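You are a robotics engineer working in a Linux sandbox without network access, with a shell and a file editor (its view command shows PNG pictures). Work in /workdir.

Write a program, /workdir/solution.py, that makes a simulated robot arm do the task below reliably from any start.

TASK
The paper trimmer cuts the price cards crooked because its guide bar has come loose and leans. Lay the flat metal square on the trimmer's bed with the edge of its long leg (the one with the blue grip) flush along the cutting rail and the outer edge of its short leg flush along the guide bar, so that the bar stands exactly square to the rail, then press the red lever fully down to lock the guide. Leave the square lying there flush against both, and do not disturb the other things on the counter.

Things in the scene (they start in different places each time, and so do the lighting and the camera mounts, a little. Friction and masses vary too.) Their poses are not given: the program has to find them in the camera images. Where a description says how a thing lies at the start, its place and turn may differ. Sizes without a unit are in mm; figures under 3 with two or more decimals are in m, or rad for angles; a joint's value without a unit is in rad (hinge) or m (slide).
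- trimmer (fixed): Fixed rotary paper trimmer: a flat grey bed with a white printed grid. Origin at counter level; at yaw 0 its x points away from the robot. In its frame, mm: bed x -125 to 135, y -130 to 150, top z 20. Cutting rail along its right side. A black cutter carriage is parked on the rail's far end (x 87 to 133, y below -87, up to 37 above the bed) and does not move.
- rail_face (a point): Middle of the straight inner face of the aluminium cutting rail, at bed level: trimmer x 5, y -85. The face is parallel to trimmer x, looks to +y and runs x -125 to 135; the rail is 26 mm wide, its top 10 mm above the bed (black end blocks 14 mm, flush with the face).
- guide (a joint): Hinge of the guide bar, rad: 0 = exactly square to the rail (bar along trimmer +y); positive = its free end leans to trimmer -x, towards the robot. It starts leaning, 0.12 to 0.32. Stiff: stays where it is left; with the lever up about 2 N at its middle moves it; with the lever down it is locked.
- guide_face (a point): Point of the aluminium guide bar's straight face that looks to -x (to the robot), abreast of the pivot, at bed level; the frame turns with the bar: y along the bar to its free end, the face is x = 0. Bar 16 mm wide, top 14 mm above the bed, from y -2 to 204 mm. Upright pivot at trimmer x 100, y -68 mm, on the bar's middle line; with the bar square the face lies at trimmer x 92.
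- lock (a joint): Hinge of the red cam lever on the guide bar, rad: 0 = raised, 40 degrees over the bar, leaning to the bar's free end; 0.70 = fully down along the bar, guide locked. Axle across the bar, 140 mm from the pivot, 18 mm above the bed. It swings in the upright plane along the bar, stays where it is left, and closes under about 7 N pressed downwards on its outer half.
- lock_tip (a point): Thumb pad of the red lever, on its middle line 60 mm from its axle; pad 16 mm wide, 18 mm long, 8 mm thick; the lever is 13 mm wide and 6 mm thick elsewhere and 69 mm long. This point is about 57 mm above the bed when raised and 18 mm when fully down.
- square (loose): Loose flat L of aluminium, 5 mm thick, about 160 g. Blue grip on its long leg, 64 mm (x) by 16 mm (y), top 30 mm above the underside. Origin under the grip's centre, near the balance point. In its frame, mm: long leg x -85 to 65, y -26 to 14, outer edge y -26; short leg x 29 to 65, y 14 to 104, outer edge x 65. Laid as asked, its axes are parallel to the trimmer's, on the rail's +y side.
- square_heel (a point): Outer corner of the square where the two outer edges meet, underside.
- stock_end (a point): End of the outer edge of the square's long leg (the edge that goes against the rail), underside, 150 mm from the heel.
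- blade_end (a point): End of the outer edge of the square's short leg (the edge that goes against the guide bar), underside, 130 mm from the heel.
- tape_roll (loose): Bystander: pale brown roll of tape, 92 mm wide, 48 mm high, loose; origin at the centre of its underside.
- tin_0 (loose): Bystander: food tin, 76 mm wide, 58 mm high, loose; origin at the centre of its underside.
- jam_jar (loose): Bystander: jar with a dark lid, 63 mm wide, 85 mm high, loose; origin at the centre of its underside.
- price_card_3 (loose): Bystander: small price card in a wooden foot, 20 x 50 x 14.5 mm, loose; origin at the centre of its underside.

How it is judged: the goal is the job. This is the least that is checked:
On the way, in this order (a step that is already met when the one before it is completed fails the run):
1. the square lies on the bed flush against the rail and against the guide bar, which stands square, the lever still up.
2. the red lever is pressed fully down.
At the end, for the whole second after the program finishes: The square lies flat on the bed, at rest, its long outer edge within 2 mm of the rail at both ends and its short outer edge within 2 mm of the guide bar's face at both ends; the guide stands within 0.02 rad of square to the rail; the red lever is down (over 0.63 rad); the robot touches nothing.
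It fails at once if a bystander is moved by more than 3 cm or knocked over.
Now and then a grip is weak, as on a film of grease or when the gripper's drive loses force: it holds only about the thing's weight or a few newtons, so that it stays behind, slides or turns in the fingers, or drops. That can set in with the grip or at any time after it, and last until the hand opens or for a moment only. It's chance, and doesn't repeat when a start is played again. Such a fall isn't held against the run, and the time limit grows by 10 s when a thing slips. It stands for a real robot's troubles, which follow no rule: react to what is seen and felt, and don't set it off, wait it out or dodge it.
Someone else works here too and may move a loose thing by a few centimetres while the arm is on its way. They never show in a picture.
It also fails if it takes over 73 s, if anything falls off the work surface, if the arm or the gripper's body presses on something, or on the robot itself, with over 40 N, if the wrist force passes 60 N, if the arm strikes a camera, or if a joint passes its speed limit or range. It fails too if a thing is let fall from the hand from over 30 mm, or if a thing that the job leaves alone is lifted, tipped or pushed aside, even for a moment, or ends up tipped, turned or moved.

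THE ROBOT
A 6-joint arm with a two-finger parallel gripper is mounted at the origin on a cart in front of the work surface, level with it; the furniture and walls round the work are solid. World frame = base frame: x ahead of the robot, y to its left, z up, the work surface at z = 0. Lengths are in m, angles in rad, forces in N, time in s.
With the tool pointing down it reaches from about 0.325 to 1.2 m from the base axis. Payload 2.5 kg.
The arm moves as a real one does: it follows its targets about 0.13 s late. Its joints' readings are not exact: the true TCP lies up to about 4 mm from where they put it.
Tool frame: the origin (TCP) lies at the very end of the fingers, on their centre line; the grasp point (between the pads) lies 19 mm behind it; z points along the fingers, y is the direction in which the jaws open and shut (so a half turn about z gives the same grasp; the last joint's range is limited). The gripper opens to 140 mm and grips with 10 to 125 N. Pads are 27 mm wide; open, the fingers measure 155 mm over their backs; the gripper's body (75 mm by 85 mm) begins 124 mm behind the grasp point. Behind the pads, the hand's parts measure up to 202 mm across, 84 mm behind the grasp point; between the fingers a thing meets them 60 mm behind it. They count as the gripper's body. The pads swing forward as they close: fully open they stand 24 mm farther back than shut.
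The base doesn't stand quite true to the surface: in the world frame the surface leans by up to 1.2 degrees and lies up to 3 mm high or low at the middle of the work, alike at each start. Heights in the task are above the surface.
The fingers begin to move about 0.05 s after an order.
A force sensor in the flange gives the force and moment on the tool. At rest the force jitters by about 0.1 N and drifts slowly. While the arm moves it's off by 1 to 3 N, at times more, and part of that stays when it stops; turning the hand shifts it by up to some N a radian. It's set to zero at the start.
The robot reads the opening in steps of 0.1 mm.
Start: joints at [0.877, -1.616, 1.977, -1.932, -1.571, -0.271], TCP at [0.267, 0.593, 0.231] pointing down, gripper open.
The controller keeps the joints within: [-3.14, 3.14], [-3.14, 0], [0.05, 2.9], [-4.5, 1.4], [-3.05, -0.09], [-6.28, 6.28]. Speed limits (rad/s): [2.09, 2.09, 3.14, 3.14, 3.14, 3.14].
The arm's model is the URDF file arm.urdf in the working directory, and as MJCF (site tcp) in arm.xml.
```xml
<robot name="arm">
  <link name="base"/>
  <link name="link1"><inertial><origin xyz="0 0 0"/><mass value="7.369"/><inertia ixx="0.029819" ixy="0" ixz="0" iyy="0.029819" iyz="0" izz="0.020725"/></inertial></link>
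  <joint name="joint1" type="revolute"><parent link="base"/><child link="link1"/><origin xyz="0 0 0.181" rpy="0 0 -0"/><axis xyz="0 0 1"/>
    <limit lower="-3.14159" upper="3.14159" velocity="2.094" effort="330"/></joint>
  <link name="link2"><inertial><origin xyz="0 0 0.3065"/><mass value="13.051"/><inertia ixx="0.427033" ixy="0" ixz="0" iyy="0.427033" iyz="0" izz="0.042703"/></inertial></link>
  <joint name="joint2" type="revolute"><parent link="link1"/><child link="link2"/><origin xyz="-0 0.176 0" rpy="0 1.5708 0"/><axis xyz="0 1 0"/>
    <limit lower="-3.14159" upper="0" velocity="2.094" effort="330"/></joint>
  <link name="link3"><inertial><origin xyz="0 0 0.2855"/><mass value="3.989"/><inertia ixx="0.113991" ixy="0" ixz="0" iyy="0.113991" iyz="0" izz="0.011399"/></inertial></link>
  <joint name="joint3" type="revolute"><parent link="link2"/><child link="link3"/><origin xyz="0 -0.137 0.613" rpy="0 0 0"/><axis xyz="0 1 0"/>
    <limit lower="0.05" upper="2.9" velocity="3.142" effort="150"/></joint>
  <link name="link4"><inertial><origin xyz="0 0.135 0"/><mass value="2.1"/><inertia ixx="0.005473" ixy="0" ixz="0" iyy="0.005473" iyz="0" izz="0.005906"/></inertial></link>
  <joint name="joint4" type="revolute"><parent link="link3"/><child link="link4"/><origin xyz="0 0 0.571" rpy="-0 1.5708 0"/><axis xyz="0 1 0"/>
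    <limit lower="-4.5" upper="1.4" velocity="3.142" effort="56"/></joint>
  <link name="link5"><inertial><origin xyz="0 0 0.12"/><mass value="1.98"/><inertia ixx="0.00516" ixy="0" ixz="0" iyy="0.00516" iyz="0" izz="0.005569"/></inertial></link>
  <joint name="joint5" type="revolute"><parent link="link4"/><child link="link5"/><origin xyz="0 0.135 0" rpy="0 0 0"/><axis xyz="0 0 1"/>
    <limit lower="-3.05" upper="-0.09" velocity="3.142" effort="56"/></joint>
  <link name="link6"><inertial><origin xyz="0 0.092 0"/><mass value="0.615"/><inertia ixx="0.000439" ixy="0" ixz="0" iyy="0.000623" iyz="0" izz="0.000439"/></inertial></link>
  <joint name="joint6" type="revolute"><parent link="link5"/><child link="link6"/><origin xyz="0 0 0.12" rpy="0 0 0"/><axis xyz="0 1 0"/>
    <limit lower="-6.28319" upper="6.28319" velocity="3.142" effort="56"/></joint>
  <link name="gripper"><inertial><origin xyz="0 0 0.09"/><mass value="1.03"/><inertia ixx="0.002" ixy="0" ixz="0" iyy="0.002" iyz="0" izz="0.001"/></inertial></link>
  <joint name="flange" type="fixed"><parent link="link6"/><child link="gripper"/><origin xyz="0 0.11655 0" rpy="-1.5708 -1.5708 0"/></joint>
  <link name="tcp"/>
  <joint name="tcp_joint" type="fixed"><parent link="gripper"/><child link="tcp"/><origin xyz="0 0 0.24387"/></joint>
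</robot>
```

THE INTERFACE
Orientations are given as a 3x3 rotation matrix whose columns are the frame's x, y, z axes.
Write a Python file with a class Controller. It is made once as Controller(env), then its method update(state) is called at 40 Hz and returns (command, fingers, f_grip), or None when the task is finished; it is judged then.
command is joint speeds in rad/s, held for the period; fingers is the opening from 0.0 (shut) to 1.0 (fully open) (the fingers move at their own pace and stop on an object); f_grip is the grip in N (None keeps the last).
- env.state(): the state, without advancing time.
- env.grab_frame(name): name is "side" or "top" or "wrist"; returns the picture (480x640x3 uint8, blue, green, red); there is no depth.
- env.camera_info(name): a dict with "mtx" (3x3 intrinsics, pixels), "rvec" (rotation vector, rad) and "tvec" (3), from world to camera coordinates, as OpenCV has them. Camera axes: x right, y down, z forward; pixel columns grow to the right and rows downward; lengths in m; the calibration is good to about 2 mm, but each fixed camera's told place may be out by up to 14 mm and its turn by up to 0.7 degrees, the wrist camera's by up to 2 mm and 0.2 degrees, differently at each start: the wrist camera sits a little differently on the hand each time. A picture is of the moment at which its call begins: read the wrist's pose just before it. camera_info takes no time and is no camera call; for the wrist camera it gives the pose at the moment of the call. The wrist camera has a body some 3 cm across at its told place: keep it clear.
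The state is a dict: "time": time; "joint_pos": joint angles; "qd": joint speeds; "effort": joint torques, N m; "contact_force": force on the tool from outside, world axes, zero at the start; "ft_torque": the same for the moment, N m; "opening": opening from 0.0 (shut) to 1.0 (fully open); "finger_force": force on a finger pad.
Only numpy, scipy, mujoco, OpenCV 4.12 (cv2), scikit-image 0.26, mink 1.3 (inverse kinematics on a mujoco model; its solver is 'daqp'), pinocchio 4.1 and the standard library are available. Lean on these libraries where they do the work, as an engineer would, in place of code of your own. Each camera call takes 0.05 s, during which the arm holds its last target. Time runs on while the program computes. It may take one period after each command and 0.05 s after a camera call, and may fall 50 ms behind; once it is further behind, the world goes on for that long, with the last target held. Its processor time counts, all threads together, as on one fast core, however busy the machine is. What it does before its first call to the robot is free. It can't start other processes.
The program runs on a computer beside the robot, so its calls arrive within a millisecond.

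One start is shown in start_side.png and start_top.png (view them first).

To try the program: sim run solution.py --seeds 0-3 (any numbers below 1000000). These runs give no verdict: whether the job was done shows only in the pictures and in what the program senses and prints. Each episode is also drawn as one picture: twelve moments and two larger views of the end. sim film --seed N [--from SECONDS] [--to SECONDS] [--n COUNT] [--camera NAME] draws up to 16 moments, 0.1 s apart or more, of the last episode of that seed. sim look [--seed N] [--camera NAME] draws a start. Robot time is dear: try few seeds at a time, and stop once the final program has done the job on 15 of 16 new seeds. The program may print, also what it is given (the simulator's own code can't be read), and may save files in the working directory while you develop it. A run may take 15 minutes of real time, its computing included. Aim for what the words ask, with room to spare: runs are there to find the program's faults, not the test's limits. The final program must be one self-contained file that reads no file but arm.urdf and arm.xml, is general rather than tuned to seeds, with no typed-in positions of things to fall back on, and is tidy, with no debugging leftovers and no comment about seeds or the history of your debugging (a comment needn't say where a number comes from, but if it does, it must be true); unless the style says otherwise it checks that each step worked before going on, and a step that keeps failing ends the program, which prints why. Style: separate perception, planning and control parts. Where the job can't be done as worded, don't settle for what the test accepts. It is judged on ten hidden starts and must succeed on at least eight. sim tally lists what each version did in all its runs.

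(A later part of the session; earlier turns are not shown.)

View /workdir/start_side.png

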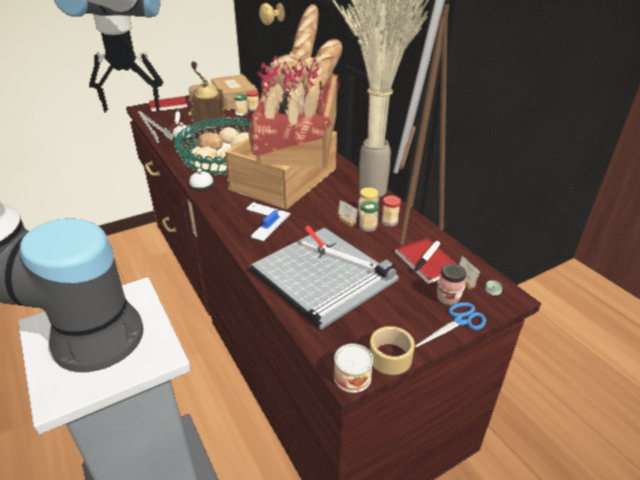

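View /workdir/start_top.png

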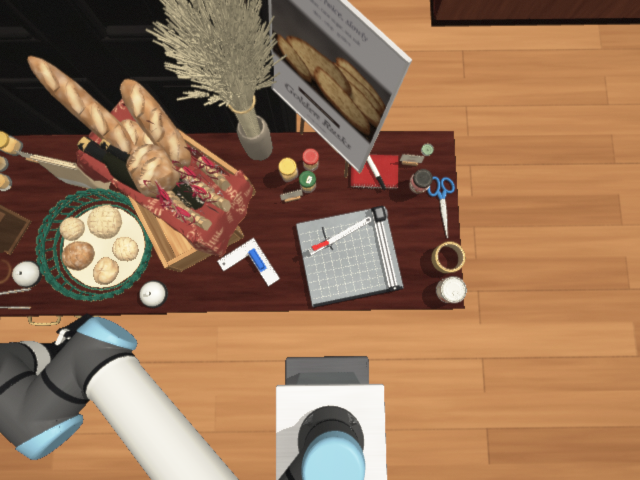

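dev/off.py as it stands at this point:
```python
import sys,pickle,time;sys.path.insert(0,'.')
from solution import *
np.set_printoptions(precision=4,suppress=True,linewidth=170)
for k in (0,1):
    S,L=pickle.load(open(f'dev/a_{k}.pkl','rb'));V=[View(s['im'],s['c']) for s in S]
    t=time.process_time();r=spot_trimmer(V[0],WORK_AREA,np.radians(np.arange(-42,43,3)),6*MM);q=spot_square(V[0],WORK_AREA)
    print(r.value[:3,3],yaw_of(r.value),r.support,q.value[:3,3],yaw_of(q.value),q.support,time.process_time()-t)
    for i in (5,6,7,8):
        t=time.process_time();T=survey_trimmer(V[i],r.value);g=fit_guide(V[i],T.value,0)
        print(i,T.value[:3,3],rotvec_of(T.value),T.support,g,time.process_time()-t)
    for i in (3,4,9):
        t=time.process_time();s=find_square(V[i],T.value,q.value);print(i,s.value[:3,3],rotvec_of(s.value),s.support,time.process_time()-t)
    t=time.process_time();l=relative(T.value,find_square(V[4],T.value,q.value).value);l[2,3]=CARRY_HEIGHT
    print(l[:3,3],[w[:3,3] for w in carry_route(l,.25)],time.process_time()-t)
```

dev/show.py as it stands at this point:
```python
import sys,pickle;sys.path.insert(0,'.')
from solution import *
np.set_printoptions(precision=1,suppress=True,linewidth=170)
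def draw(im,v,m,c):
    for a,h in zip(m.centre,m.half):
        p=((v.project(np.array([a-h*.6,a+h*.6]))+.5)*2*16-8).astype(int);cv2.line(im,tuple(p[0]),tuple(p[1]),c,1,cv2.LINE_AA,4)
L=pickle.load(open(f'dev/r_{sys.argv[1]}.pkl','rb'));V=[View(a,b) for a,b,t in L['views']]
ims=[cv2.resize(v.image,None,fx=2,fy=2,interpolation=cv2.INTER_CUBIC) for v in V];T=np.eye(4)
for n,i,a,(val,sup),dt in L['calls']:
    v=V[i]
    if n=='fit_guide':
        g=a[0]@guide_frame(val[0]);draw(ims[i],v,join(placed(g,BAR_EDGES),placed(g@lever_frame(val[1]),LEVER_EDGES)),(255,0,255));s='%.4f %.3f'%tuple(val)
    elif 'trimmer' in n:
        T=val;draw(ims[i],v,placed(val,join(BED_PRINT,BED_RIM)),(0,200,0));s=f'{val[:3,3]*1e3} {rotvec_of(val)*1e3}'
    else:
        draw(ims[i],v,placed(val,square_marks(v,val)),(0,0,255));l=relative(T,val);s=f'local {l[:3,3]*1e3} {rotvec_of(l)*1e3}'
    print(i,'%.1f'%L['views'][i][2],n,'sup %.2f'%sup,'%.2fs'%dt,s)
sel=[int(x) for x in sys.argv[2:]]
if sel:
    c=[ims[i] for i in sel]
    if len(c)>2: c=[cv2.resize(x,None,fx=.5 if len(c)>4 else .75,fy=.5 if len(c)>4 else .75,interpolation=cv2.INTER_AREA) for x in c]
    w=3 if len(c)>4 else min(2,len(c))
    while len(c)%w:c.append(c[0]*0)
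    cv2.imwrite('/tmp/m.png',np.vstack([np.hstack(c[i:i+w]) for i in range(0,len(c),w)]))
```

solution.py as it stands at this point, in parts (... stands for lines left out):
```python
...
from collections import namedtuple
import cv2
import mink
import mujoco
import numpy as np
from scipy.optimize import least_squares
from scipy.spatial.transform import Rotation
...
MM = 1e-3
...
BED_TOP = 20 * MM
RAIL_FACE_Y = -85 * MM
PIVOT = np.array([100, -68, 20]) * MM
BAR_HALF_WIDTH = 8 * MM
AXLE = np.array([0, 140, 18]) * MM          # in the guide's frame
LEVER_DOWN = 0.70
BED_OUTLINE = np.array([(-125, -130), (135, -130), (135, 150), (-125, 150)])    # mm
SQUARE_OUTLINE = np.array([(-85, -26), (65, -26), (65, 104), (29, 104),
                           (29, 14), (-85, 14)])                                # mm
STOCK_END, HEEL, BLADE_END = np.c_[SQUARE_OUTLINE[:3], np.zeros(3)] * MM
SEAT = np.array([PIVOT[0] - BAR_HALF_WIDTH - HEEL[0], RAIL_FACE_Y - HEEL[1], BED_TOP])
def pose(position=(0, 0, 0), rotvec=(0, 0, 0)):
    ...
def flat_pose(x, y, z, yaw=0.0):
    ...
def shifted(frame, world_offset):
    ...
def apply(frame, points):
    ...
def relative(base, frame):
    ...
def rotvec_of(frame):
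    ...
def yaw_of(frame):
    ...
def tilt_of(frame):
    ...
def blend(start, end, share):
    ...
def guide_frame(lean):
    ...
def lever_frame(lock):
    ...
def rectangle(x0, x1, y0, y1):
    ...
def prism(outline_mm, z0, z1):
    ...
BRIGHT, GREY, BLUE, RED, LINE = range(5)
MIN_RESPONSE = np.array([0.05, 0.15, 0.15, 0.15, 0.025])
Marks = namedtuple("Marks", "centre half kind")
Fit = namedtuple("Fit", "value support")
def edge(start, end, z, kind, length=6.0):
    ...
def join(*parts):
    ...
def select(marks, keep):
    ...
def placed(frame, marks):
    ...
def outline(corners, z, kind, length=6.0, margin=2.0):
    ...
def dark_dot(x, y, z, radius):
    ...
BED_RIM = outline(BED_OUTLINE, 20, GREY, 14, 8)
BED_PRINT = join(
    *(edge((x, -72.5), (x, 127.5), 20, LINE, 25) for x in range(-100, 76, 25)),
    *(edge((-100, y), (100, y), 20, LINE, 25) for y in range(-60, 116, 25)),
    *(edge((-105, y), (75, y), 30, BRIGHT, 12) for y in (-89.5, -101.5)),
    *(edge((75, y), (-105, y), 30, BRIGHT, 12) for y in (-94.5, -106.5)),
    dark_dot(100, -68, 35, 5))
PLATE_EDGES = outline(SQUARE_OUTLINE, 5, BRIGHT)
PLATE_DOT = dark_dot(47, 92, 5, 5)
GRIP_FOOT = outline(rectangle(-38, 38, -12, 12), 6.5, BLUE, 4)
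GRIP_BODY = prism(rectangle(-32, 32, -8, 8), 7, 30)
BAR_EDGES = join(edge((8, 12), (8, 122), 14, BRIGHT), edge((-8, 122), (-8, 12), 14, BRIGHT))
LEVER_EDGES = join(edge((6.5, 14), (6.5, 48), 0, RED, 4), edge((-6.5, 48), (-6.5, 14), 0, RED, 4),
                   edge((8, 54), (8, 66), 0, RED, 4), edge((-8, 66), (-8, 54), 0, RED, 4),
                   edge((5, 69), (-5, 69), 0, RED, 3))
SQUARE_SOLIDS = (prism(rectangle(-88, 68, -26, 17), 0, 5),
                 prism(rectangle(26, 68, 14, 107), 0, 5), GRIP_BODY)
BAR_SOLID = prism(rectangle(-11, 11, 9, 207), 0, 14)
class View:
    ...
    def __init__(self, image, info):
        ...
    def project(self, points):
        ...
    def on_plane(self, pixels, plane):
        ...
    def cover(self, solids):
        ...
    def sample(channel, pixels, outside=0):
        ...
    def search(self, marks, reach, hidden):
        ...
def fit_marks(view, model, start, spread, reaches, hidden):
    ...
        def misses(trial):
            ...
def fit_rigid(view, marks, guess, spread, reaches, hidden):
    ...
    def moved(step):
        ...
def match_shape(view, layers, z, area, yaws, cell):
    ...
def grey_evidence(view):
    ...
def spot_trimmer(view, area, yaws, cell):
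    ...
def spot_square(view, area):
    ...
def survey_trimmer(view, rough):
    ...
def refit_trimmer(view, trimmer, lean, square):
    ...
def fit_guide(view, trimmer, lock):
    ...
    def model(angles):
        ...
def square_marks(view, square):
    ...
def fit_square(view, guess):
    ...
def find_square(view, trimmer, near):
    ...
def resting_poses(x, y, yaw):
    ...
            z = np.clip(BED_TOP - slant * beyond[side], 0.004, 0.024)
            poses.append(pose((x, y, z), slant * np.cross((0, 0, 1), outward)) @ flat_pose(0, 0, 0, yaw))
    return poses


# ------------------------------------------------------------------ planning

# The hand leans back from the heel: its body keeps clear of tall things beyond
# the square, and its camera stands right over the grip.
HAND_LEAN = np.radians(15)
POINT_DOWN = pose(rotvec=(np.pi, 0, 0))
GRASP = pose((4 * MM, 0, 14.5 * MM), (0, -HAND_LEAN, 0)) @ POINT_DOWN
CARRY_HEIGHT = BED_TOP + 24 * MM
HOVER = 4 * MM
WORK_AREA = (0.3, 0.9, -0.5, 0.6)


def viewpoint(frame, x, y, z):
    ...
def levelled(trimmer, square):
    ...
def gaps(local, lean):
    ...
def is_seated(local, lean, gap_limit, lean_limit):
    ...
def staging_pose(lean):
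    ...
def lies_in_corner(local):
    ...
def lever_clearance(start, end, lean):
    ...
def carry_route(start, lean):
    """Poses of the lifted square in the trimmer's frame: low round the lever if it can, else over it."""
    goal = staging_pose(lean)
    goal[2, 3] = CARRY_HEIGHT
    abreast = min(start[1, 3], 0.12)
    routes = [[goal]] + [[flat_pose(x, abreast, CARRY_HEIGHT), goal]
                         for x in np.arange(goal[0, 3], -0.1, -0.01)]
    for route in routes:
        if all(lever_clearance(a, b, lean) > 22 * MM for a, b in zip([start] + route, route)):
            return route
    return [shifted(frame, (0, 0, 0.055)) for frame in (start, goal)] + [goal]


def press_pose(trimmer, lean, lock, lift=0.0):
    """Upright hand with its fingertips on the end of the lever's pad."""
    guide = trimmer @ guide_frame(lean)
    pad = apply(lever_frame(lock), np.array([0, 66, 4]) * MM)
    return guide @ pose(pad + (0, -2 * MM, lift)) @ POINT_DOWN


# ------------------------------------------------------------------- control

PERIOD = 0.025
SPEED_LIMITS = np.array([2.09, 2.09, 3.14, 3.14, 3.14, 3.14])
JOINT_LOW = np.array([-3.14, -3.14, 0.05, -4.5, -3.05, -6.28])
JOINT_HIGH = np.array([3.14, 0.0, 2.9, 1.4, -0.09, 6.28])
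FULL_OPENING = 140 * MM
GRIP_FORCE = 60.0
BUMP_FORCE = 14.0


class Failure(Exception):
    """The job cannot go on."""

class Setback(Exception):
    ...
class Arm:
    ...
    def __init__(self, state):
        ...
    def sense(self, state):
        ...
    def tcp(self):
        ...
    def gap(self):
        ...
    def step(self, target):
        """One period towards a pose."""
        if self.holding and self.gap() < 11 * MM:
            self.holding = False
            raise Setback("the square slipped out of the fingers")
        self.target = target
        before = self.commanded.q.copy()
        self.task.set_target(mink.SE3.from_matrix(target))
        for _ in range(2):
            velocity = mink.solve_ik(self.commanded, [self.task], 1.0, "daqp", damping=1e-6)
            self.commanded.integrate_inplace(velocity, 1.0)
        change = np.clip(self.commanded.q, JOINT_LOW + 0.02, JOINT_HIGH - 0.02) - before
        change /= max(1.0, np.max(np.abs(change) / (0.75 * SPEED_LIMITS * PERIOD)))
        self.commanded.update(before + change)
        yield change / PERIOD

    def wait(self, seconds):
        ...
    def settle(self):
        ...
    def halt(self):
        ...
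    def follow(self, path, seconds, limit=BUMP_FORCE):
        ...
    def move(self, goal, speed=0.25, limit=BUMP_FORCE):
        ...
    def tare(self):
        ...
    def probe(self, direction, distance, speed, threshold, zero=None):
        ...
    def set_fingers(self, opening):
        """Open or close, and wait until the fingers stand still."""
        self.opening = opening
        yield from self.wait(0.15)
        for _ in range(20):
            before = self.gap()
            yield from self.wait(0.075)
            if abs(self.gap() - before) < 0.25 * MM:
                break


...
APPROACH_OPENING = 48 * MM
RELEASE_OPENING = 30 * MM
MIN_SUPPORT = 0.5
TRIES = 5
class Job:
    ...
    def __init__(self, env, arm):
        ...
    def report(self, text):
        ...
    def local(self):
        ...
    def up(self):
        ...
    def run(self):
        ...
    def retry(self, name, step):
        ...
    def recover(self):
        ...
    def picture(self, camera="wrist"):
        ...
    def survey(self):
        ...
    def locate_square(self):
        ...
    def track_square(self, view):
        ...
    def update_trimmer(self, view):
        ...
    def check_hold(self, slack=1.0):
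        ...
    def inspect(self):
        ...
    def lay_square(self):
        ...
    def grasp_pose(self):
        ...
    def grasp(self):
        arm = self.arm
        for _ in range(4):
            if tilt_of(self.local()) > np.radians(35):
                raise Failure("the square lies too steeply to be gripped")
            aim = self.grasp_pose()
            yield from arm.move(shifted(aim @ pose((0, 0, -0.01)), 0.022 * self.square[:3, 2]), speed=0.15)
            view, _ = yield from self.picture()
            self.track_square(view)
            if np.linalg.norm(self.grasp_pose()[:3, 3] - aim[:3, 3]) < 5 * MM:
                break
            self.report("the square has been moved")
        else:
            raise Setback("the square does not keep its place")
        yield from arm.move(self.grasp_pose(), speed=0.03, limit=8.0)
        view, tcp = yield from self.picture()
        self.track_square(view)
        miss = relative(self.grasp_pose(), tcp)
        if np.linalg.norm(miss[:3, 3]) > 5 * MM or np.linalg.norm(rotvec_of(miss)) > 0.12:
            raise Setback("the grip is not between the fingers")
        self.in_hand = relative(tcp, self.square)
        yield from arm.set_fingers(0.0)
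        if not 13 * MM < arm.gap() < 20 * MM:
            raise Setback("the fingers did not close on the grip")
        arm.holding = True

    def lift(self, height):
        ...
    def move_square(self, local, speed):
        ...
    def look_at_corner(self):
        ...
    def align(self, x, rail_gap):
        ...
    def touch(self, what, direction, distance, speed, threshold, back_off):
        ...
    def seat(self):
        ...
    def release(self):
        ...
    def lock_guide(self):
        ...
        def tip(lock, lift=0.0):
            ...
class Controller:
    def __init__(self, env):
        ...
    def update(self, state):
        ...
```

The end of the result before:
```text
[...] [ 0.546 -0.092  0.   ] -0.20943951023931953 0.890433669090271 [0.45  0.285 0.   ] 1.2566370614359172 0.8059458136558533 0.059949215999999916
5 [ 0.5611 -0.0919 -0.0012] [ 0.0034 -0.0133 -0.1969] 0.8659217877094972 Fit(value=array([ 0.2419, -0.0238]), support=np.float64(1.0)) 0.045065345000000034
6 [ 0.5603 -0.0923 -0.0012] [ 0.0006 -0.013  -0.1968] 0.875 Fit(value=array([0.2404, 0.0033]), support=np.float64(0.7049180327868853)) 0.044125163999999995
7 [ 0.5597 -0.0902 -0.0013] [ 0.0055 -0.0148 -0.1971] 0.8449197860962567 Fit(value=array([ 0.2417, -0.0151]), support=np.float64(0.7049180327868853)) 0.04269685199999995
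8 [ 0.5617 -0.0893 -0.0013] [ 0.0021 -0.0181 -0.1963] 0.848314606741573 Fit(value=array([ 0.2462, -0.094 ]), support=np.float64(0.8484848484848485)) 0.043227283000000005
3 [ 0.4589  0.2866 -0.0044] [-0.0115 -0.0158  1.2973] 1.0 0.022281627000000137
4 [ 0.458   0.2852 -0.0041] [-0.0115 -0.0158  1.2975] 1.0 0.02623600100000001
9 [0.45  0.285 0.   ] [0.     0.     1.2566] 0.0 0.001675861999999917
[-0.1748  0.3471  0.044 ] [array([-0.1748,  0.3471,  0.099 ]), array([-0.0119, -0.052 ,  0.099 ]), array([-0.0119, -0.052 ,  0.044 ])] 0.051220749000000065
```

```bash
cd /workdir; python3 - <<'E'
s=open('solution.py').read()
s=s.replace('''    goal[2, 3] = CARRY_HEIGHT
''','''    goal[0, 3] -= 15 * MM
    goal[2, 3] = CARRY_HEIGHT
''')
s=s.replace('''    """Upright hand with its fingertips on the end of the lever's pad."""
    guide = trimmer @ guide_frame(lean)
    pad = apply(lever_frame(lock), np.array([0, 66, 4]) * MM)
    return guide @ pose(pad + (0, -2 * MM, lift)) @ POINT_DOWN
''','''    """Hand with the lower edge of its closed fingertips on the end of the lever's pad."""
    pad = apply(lever_frame(lock), np.array([0, 66, 4]) * MM)
    contact = trimmer @ guide_frame(lean) @ pose(pad + (0, -2 * MM, lift), (0, -PRESS_LEAN, 0))
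    return contact @ pose((PAD_WIDTH / 2, 0, 0)) @ POINT_DOWN
''')
s=s.replace('''# The hand leans back from the heel: its body keeps clear of tall things beyond
# the square, and its camera stands right over the grip.
HAND_LEAN = np.radians(15)
''','''# The hand always leans back, so that its body and camera keep clear of tall things
# beyond the square and the trimmer. At HAND_LEAN the camera is right over the grip.
HAND_LEAN = np.radians(15)
PRESS_LEAN = np.radians(28)
PAD_WIDTH = 27 * MM
''')
open('solution.py','w').write(s)
E
python3 dev/off.py | grep array.*-0.0..,; cat solution.py dev/tail.py > dev/run.py; sim run dev/run.py --seeds 0; python3 dev/show.py 0
```

```text
seed 0: ran (27.57 s)
  peaks (forces smoothed over 0.04 s; joint_speed as a share of its limit): {'wrist_N': 7.82, 'joint_speed': 0.68}
  printed:
      2.4 s  trimmer found; the guide leans 0.283 rad
      6.9 s  laying the square: the fingers did not close on the grip
     11.6 s  laying the square: the fingers did not close on the grip
     16.2 s  laying the square: the fingers did not close on the grip
     20.9 s  laying the square: the fingers did not close on the grip
     25.5 s  laying the square: the fingers did not close on the grip
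     26.3 s  giving up: laying the square failed 5 times
    log 0
seed 0 drawn, picture: /workdir/pics/film_4_0.png
1 run
0 0.0 spot_trimmer sup 0.92 0.02s [ 552. -122.    0.] [   0.     0.  -261.8]
0 0.0 spot_square sup 0.81 0.04s local [-54.3 272.2   0. ] [   0.     0.  1099.6]
1 2.4 survey_trimmer sup 0.90 0.03s [ 546.4 -121.4    0.8] [  -0.5  -13.1 -228.7]
1 2.4 fit_guide sup 0.87 0.01s 0.2832 -0.023
2 4.1 find_square sup 1.00 0.02s local [-43.2 273.7  -1.3] [   0.     0.  1126.9]
3 5.2 fit_square sup 1.00 0.03s local [-43.  273.3  -1.5] [   0.     0.  1126.8]
4 6.5 fit_square sup 1.00 0.02s local [-43.2 273.2  -1.5] [   0.    0. 1127.]
5 8.7 find_square sup 1.00 0.03s local [-40.8 272.8  -1.4] [   0.     0.  1129.2]
6 9.8 fit_square sup 1.00 0.02s local [-40.8 272.4  -1.6] [   0.     0.  1129.4]
7 11.2 fit_square sup 1.00 0.02s local [-41.  272.3  -1.5] [   0.     0.  1129.5]
8 13.4 find_square sup 1.00 0.03s local [-38.6 271.9  -1.4] [   0.     0.  1131.6]
9 14.5 fit_square sup 1.00 0.02s local [-38.6 271.5  -1.5] [   0.     0.  1131.9]
10 15.8 fit_square sup 1.00 0.02s local [-38.8 271.4  -1.5] [   0.     0.  1132.1]
11 18.0 find_square sup 1.00 0.02s local [-36.4 271.   -1.5] [   0.     0.  1134.2]
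12 19.1 fit_square sup 1.00 0.02s local [-36.4 270.6  -1.5] [   0.     0.  1134.5]
13 20.5 fit_square sup 1.00 0.02s local [-36.6 270.5  -1.5] [   0.     0.  1134.5]
14 22.7 find_square sup 1.00 0.02s local [-34.2 270.1  -1.4] [   0.     0.  1136.8]
15 23.8 fit_square sup 1.00 0.02s local [-34.2 269.7  -1.6] [   0.     0.  1137.2]
16 25.1 fit_square sup 1.00 0.02s local [-34.4 269.7  -1.5] [   0.     0.  1137.3]
```

```bash
cd /workdir; python3 dev/show.py 0 1 2 3 4 >/dev/null; cat > dev/f.py <<'E'
import sys,pickle,numpy as np
L=pickle.load(open(f'dev/r_{sys.argv[1]}.pkl','rb'));a,b=map(float,sys.argv[2:4]);k=int(sys.argv[4])
np.set_printoptions(precision=2,suppress=True,linewidth=170,floatmode='fixed')
T=[s[3] for s in L['st'] if a<=s[0]['time']<=b][-1];I=np.linalg.inv(T)
for st,tg,tcp,_ in [s for s in L['st'] if a<=s[0]['time']<=b][::k]:
    print('%.2f'%st['time'],(I@tg)[:3,3]*1e3,(I@tcp)[:3,3]*1e3,I[:3,:3]@st['contact_force'],'%.1f %.0f'%(st['opening']*140,st['finger_force']))
E
python3 dev/f.py 0 6.3 7.4 1
```

View /tmp/m.png

```text
6.30 [-41.31 276.92  13.02] [-41.45 276.77  15.15] [1.13 0.11 1.22] 48.0 0
6.33 [-41.31 276.92  12.98] [-41.43 276.81  14.64] [1.24 0.08 1.61] 48.0 0
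6.35 [-41.31 276.92  12.98] [-41.42 276.83  14.22] [1.51 0.60 1.71] 48.0 0
6.38 [-41.31 276.92  12.98] [-41.41 276.85  13.87] [2.00 0.65 1.10] 48.0 0
6.40 [-41.31 276.92  12.98] [-41.40 276.87  13.60] [ 1.58 -0.00  1.50] 48.0 0
6.42 [-41.31 276.92  12.98] [-41.39 276.88  13.40] [1.28 0.04 1.35] 48.0 0
6.45 [-41.31 276.92  12.98] [-41.38 276.89  13.26] [1.41 0.31 1.66] 48.0 0
6.47 [-41.31 276.92  12.98] [-41.37 276.90  13.16] [1.19 0.67 2.17] 48.0 0
6.50 [-41.31 276.92  12.98] [-41.36 276.90  13.09] [1.47 0.43 1.90] 48.0 0
6.53 [-41.31 276.92  12.98] [-41.35 276.91  13.05] [1.32 0.11 1.58] 48.0 0
6.55 [-41.31 276.92  12.98] [-41.34 276.91  13.03] [1.45 0.06 1.88] 48.0 0
6.62 [-41.31 276.92  12.98] [-41.34 276.92  13.01] [1.01 0.10 1.98] 48.0 0
6.65 [-41.31 276.92  12.98] [-41.32 276.92  12.99] [1.29 0.08 1.62] 48.0 0
6.67 [-41.31 276.92  12.98] [-41.32 276.92  12.98] [1.22 0.25 2.05] 43.9 0
6.70 [-41.31 276.92  12.98] [-41.31 276.92  12.99] [1.32 0.30 1.82] 38.1 0
6.72 [-41.31 276.92  12.98] [-41.31 276.92  12.98] [1.63 0.17 1.99] 31.8 0
6.75 [-41.31 276.92  12.98] [-41.31 276.92  12.98] [1.57 0.53 2.21] 25.7 0
6.78 [-41.31 276.92  12.98] [-41.31 276.92  12.98] [-4.26 -0.91 10.09] 19.5 4
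6.80 [-41.31 276.92  12.98] [-41.31 276.92  12.98] [-6.10 -2.35 22.13] 13.9 39
6.83 [-41.31 276.92  12.98] [-41.25 276.96  13.05] [0.69 0.38 7.16] 12.8 61
6.85 [-41.31 276.92  12.98] [-40.90 277.00  13.32] [1.53 0.58 5.81] 12.8 61
6.88 [-41.31 276.92  12.98] [-40.93 277.00  13.29] [1.01 0.37 5.19] 12.8 61
6.90 [-41.31 276.92  12.98] [-40.93 277.00  13.30] [0.83 0.26 5.71] 12.8 61
6.92 [-41.31 276.92  12.98] [-40.92 277.00  13.30] [0.93 0.90 5.14] 12.8 61
6.95 [-41.31 276.92  12.98] [-40.92 277.00  13.30] [0.90 0.75 5.62] 12.8 61
6.97 [-41.31 276.92  12.98] [-40.92 277.00  13.30] [0.57 0.62 1.00] 16.8 0
7.00 [-41.31 276.92  12.98] [-41.03 276.96  13.21] [0.57 0.84 1.05] 22.7 0
7.03 [-41.31 276.92  12.98] [-41.18 276.93  13.09] [0.96 0.29 0.75] 28.2 0
7.05 [-41.31 276.92  12.98] [-41.25 276.93  13.04] [0.99 0.05 1.14] 29.7 0
7.08 [-41.31 276.92  12.98] [-41.29 276.92  13.01] [0.91 0.33 1.05] 29.9 0
7.10 [-41.31 276.92  12.98] [-41.30 276.92  13.00] [0.73 0.60 1.07] 30.0 0
7.12 [-41.31 276.92  12.98] [-41.31 276.92  12.99] [ 0.78 -0.03  1.05] 30.0 0
7.15 [-41.31 276.92  12.98] [-41.31 276.92  12.99] [0.61 0.22 0.84] 30.0 0
7.17 [-41.31 276.92  12.98] [-41.31 276.92  12.98] [0.54 0.55 0.83] 30.0 0
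7.20 [-41.31 276.92  12.98] [-41.31 276.92  12.98] [0.82 0.58 0.90] 30.0 0
7.22 [-41.31 276.92  13.29] [-41.31 276.92  12.98] [0.76 0.36 1.17] 30.0 0
7.25 [-41.31 276.92  14.20] [-41.31 276.92  12.98] [0.77 0.20 0.66] 30.0 0
7.28 [-41.31 276.92  15.69] [-41.31 276.92  13.00] [1.13 0.44 0.38] 30.0 0
7.30 [-41.31 276.92  17.72] [-41.36 276.91  13.08] [ 1.18 -0.18  0.26] 30.0 0
7.33 [-41.31 276.92  20.24] [-41.41 276.91  13.34] [ 1.38 -0.08  0.16] 30.0 0
7.35 [-41.31 276.92  23.17] [-41.45 276.89  13.88] [1.53 0.11 0.58] 30.0 0
7.38 [-41.31 276.92  26.44] [-41.51 276.88  14.77] [1.77 0.19 0.29] 30.0 0
7.40 [-41.31 276.92  29.96] [-41.56 276.88  16.05] [ 1.49 -0.27  0.61] 30.0 0
```

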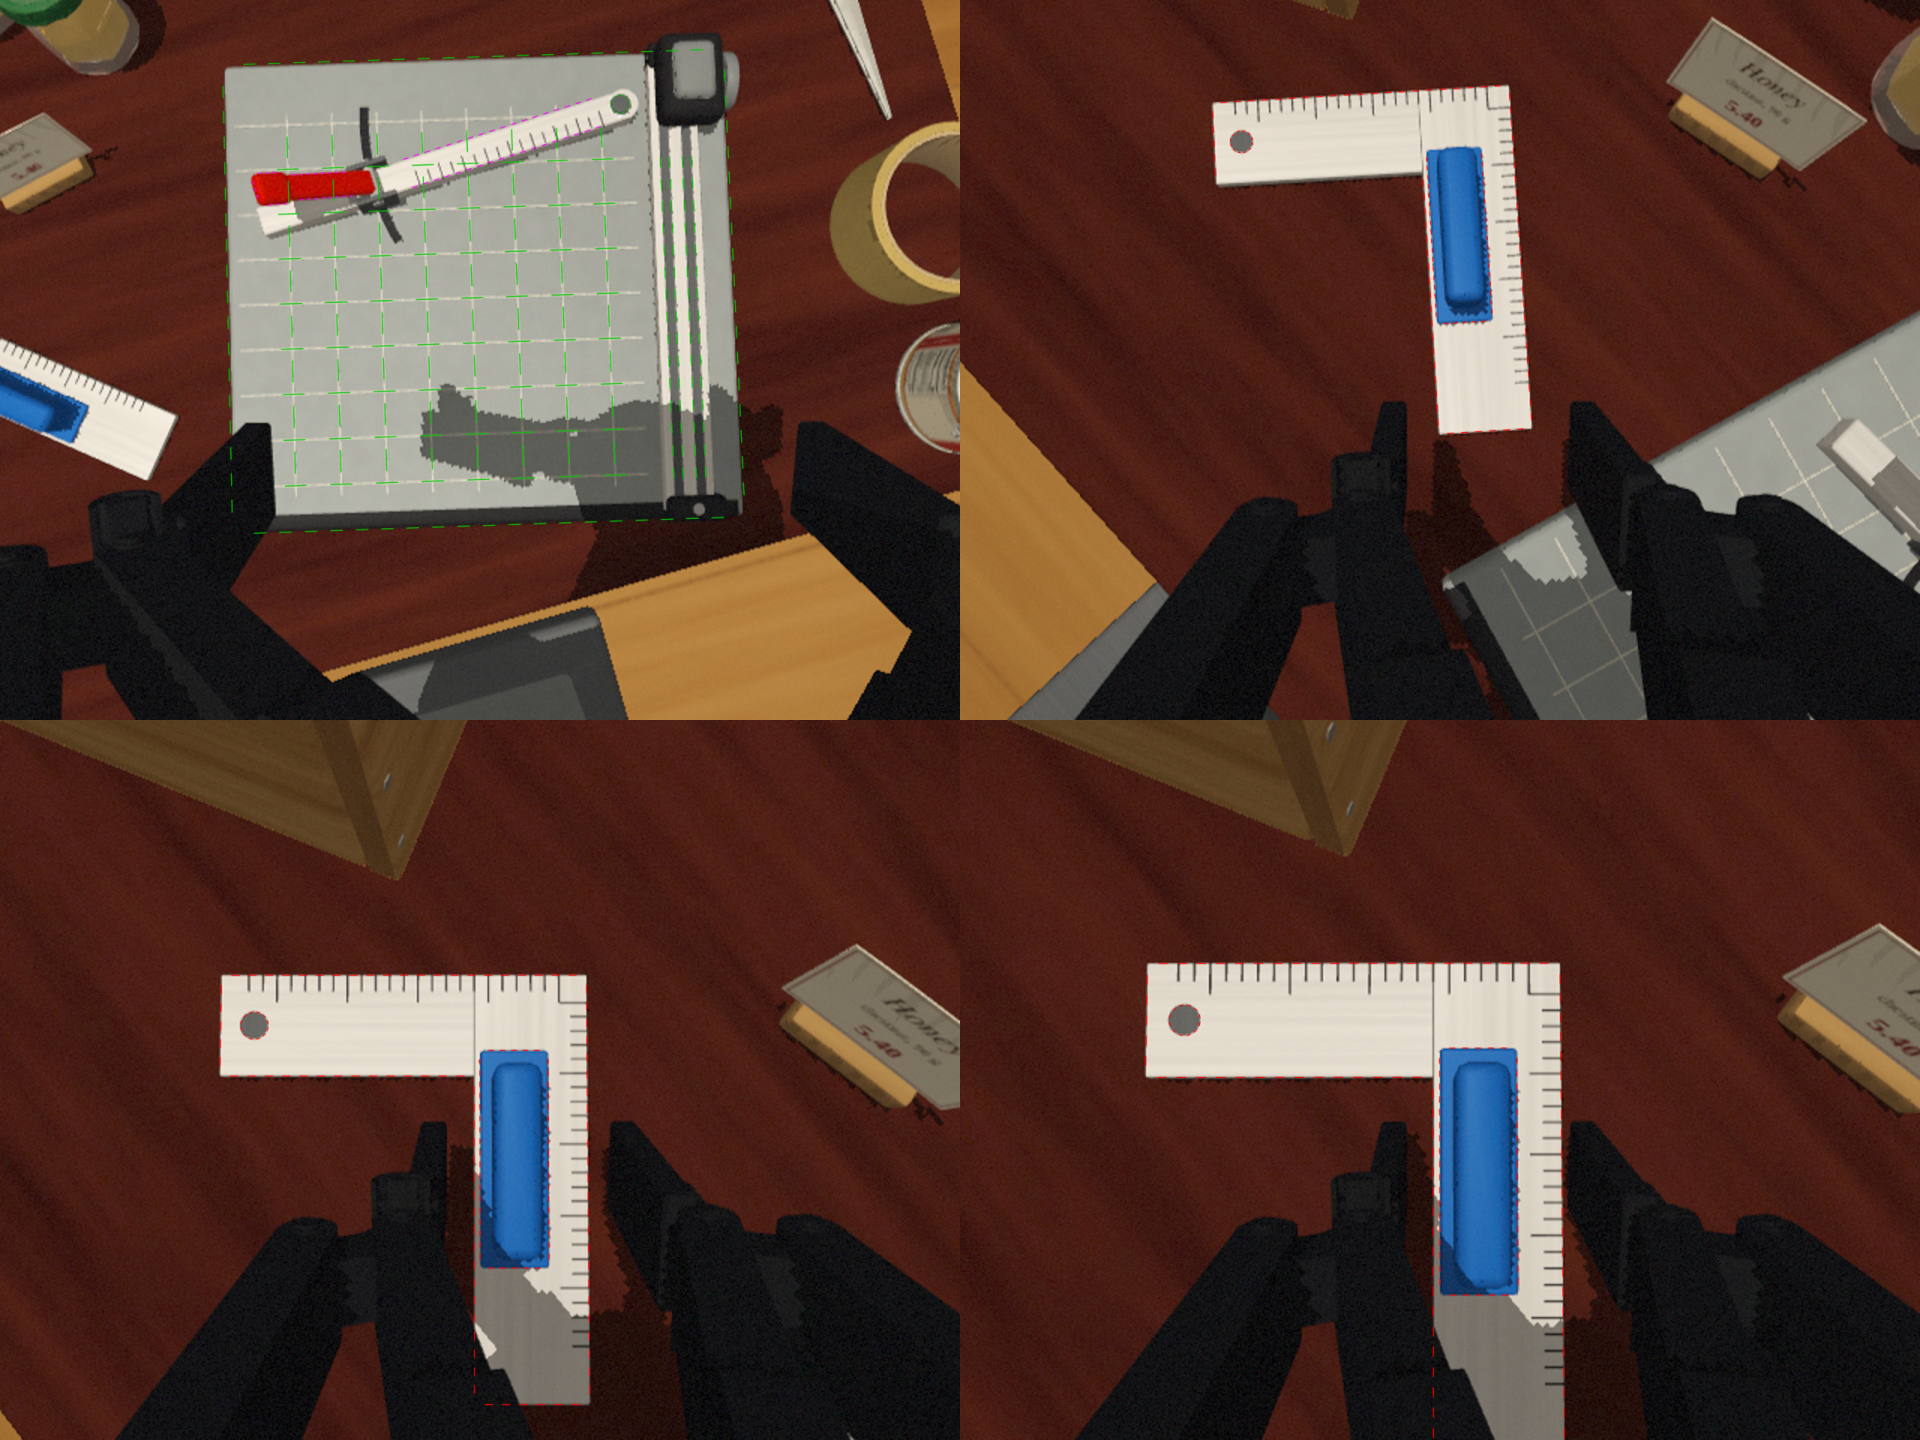

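```bash
cd /workdir; python3 - <<'E'
s=open('solution.py').read()
s=s.replace('GRIP_FORCE = 60.0','GRIP_FORCE = 45.0\nFINGER_SPEED = 0.06\nEMPTY_GAP = 7 * MM')
s=s.replace('self.gap() < 11 * MM','self.gap() < EMPTY_GAP').replace('13 * MM < arm.gap()','EMPTY_GAP < arm.gap()')
s=s.replace('''        """Open or close, and wait until the fingers stand still."""
        self.opening = opening
        yield from self.wait(0.15)
''','''        """Open or close gently, and wait until the fingers stand still."""
        steps = int(abs(opening - self.gap()) / (FINGER_SPEED * PERIOD)) + 2
        for self.opening in np.linspace(self.gap(), opening, steps):
            yield from self.step(self.target)
        yield from self.wait(0.05)
''')
open('solution.py','w').write(s)
E
cat solution.py dev/tail.py > dev/run.py; sim run dev/run.py --seeds 0; python3 dev/show.py 1
```

```text
seed 0: ran (45.7 s)
  peaks (forces smoothed over 0.04 s; joint_speed as a share of its limit): {'wrist_N': 20.28, 'joint_speed': 0.68}
  printed:
      2.4 s  trimmer found; the guide leans 0.283 rad
      8.1 s  laying the square: the square slipped out of the fingers
     20.3 s  laying the square: the square has moved in the fingers
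     36.1 s  gaps [-0.1  0.2  0.1 -0.4] mm, guide 0.006 rad, lever -0.05 rad
     42.3 s  the lever stopped the fingers -0.9 mm above its expected end
     44.4 s  gaps [-0.1  0.1  0.1 -0.2] mm, guide 0.004 rad, lever 0.66 rad
     44.4 s  done: the guide is square and locked
    log 1
seed 0 drawn, picture: /workdir/pics/film_5_0.png
1 run
0 0.0 spot_trimmer sup 0.92 0.02s [ 552. -122.    0.] [   0.     0.  -261.8]
0 0.0 spot_square sup 0.81 0.04s local [-54.3 272.2   0. ] [   0.     0.  1099.6]
1 2.4 survey_trimmer sup 0.90 0.03s [ 546.4 -121.4    0.8] [  -0.5  -13.1 -228.7]
1 2.4 fit_guide sup 0.87 0.01s 0.2832 -0.023
2 4.1 find_square sup 1.00 0.02s local [-43.2 273.7  -1.3] [   0.     0.  1126.9]
3 5.2 fit_square sup 1.00 0.02s local [-43.  273.3  -1.5] [   0.     0.  1126.8]
4 6.5 fit_square sup 1.00 0.02s local [-43.2 273.2  -1.5] [   0.    0. 1127.]
5 10.3 find_square sup 1.00 0.02s local [-41.1 272.7  -1.4] [   0.     0.  1127.9]
6 11.6 fit_square sup 1.00 0.03s local [-41.4 272.3  -1.5] [   0.     0.  1128.2]
7 12.9 fit_square sup 1.00 0.03s local [-41.6 272.2  -1.5] [   0.    0. 1128.]
8 15.1 fit_square sup 1.00 0.03s local [-39.8 271.3  43.7] [   0.1    0.3 1128.7]
9 17.9 fit_square sup 1.00 0.02s local [-31.4 -51.8  43.1] [ 0.2  0.4 -1.3]
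9 17.9 refit_trimmer sup 0.87 0.01s [ 545.  -121.7    0.9] [  -0.6  -13.1 -228.5]
10 20.3 fit_square sup 0.88 0.02s local [-14.9 -52.2  13.4] [  10.9 -146.4    2.1]
11 22.7 find_square sup 1.00 0.06s local [-14.9 -51.8  17.9] [ 0.  -0.   3.1]
12 23.8 fit_square sup 0.94 0.02s local [-15.8 -52.3  18.6] [0.  0.  2.6]
13 25.1 fit_square sup 1.00 0.02s local [-15.9 -52.3  18.7] [0.  0.  2.2]
14 26.7 fit_square sup 1.00 0.02s local [-16.2 -52.2  23.4] [0.1 0.3 1.5]
15 28.4 fit_square sup 0.96 0.02s local [-16.3 -51.9  19.5] [0.1 0.4 0.2]
15 28.4 refit_trimmer sup 0.84 0.01s [ 544.8 -121.7    1. ] [  -0.7  -13.1 -228.1]
16 30.3 fit_square sup 0.96 0.02s local [ 23.5 -57.3  18.8] [0.5 1.2 2.9]
16 30.3 refit_trimmer sup 0.86 0.01s [ 544.8 -122.1    1.1] [  -0.8  -13.1 -226. ]
17 36.1 refit_trimmer sup 0.90 0.01s [ 545.7 -121.7    0.8] [  -0.8  -13.1 -228.4]
17 36.1 fit_guide sup 0.70 0.01s 0.0056 -0.047
17 36.1 fit_guide sup 0.70 0.01s 0.0056 -0.047
17 36.1 fit_square sup 0.96 0.02s local [ 26.9 -58.9  18.2] [0.6 1.2 1.6]
18 44.4 refit_trimmer sup 0.90 0.01s [ 545.7 -121.8    0.8] [  -0.8  -13.1 -228.4]
18 44.4 fit_guide sup 0.74 0.01s 0.0036 0.664
18 44.4 fit_guide sup 0.74 0.01s 0.0036 0.664
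18 44.4 fit_square sup 0.98 0.02s local [ 27.  -59.   18.2] [0.6 1.2 1.6]
```

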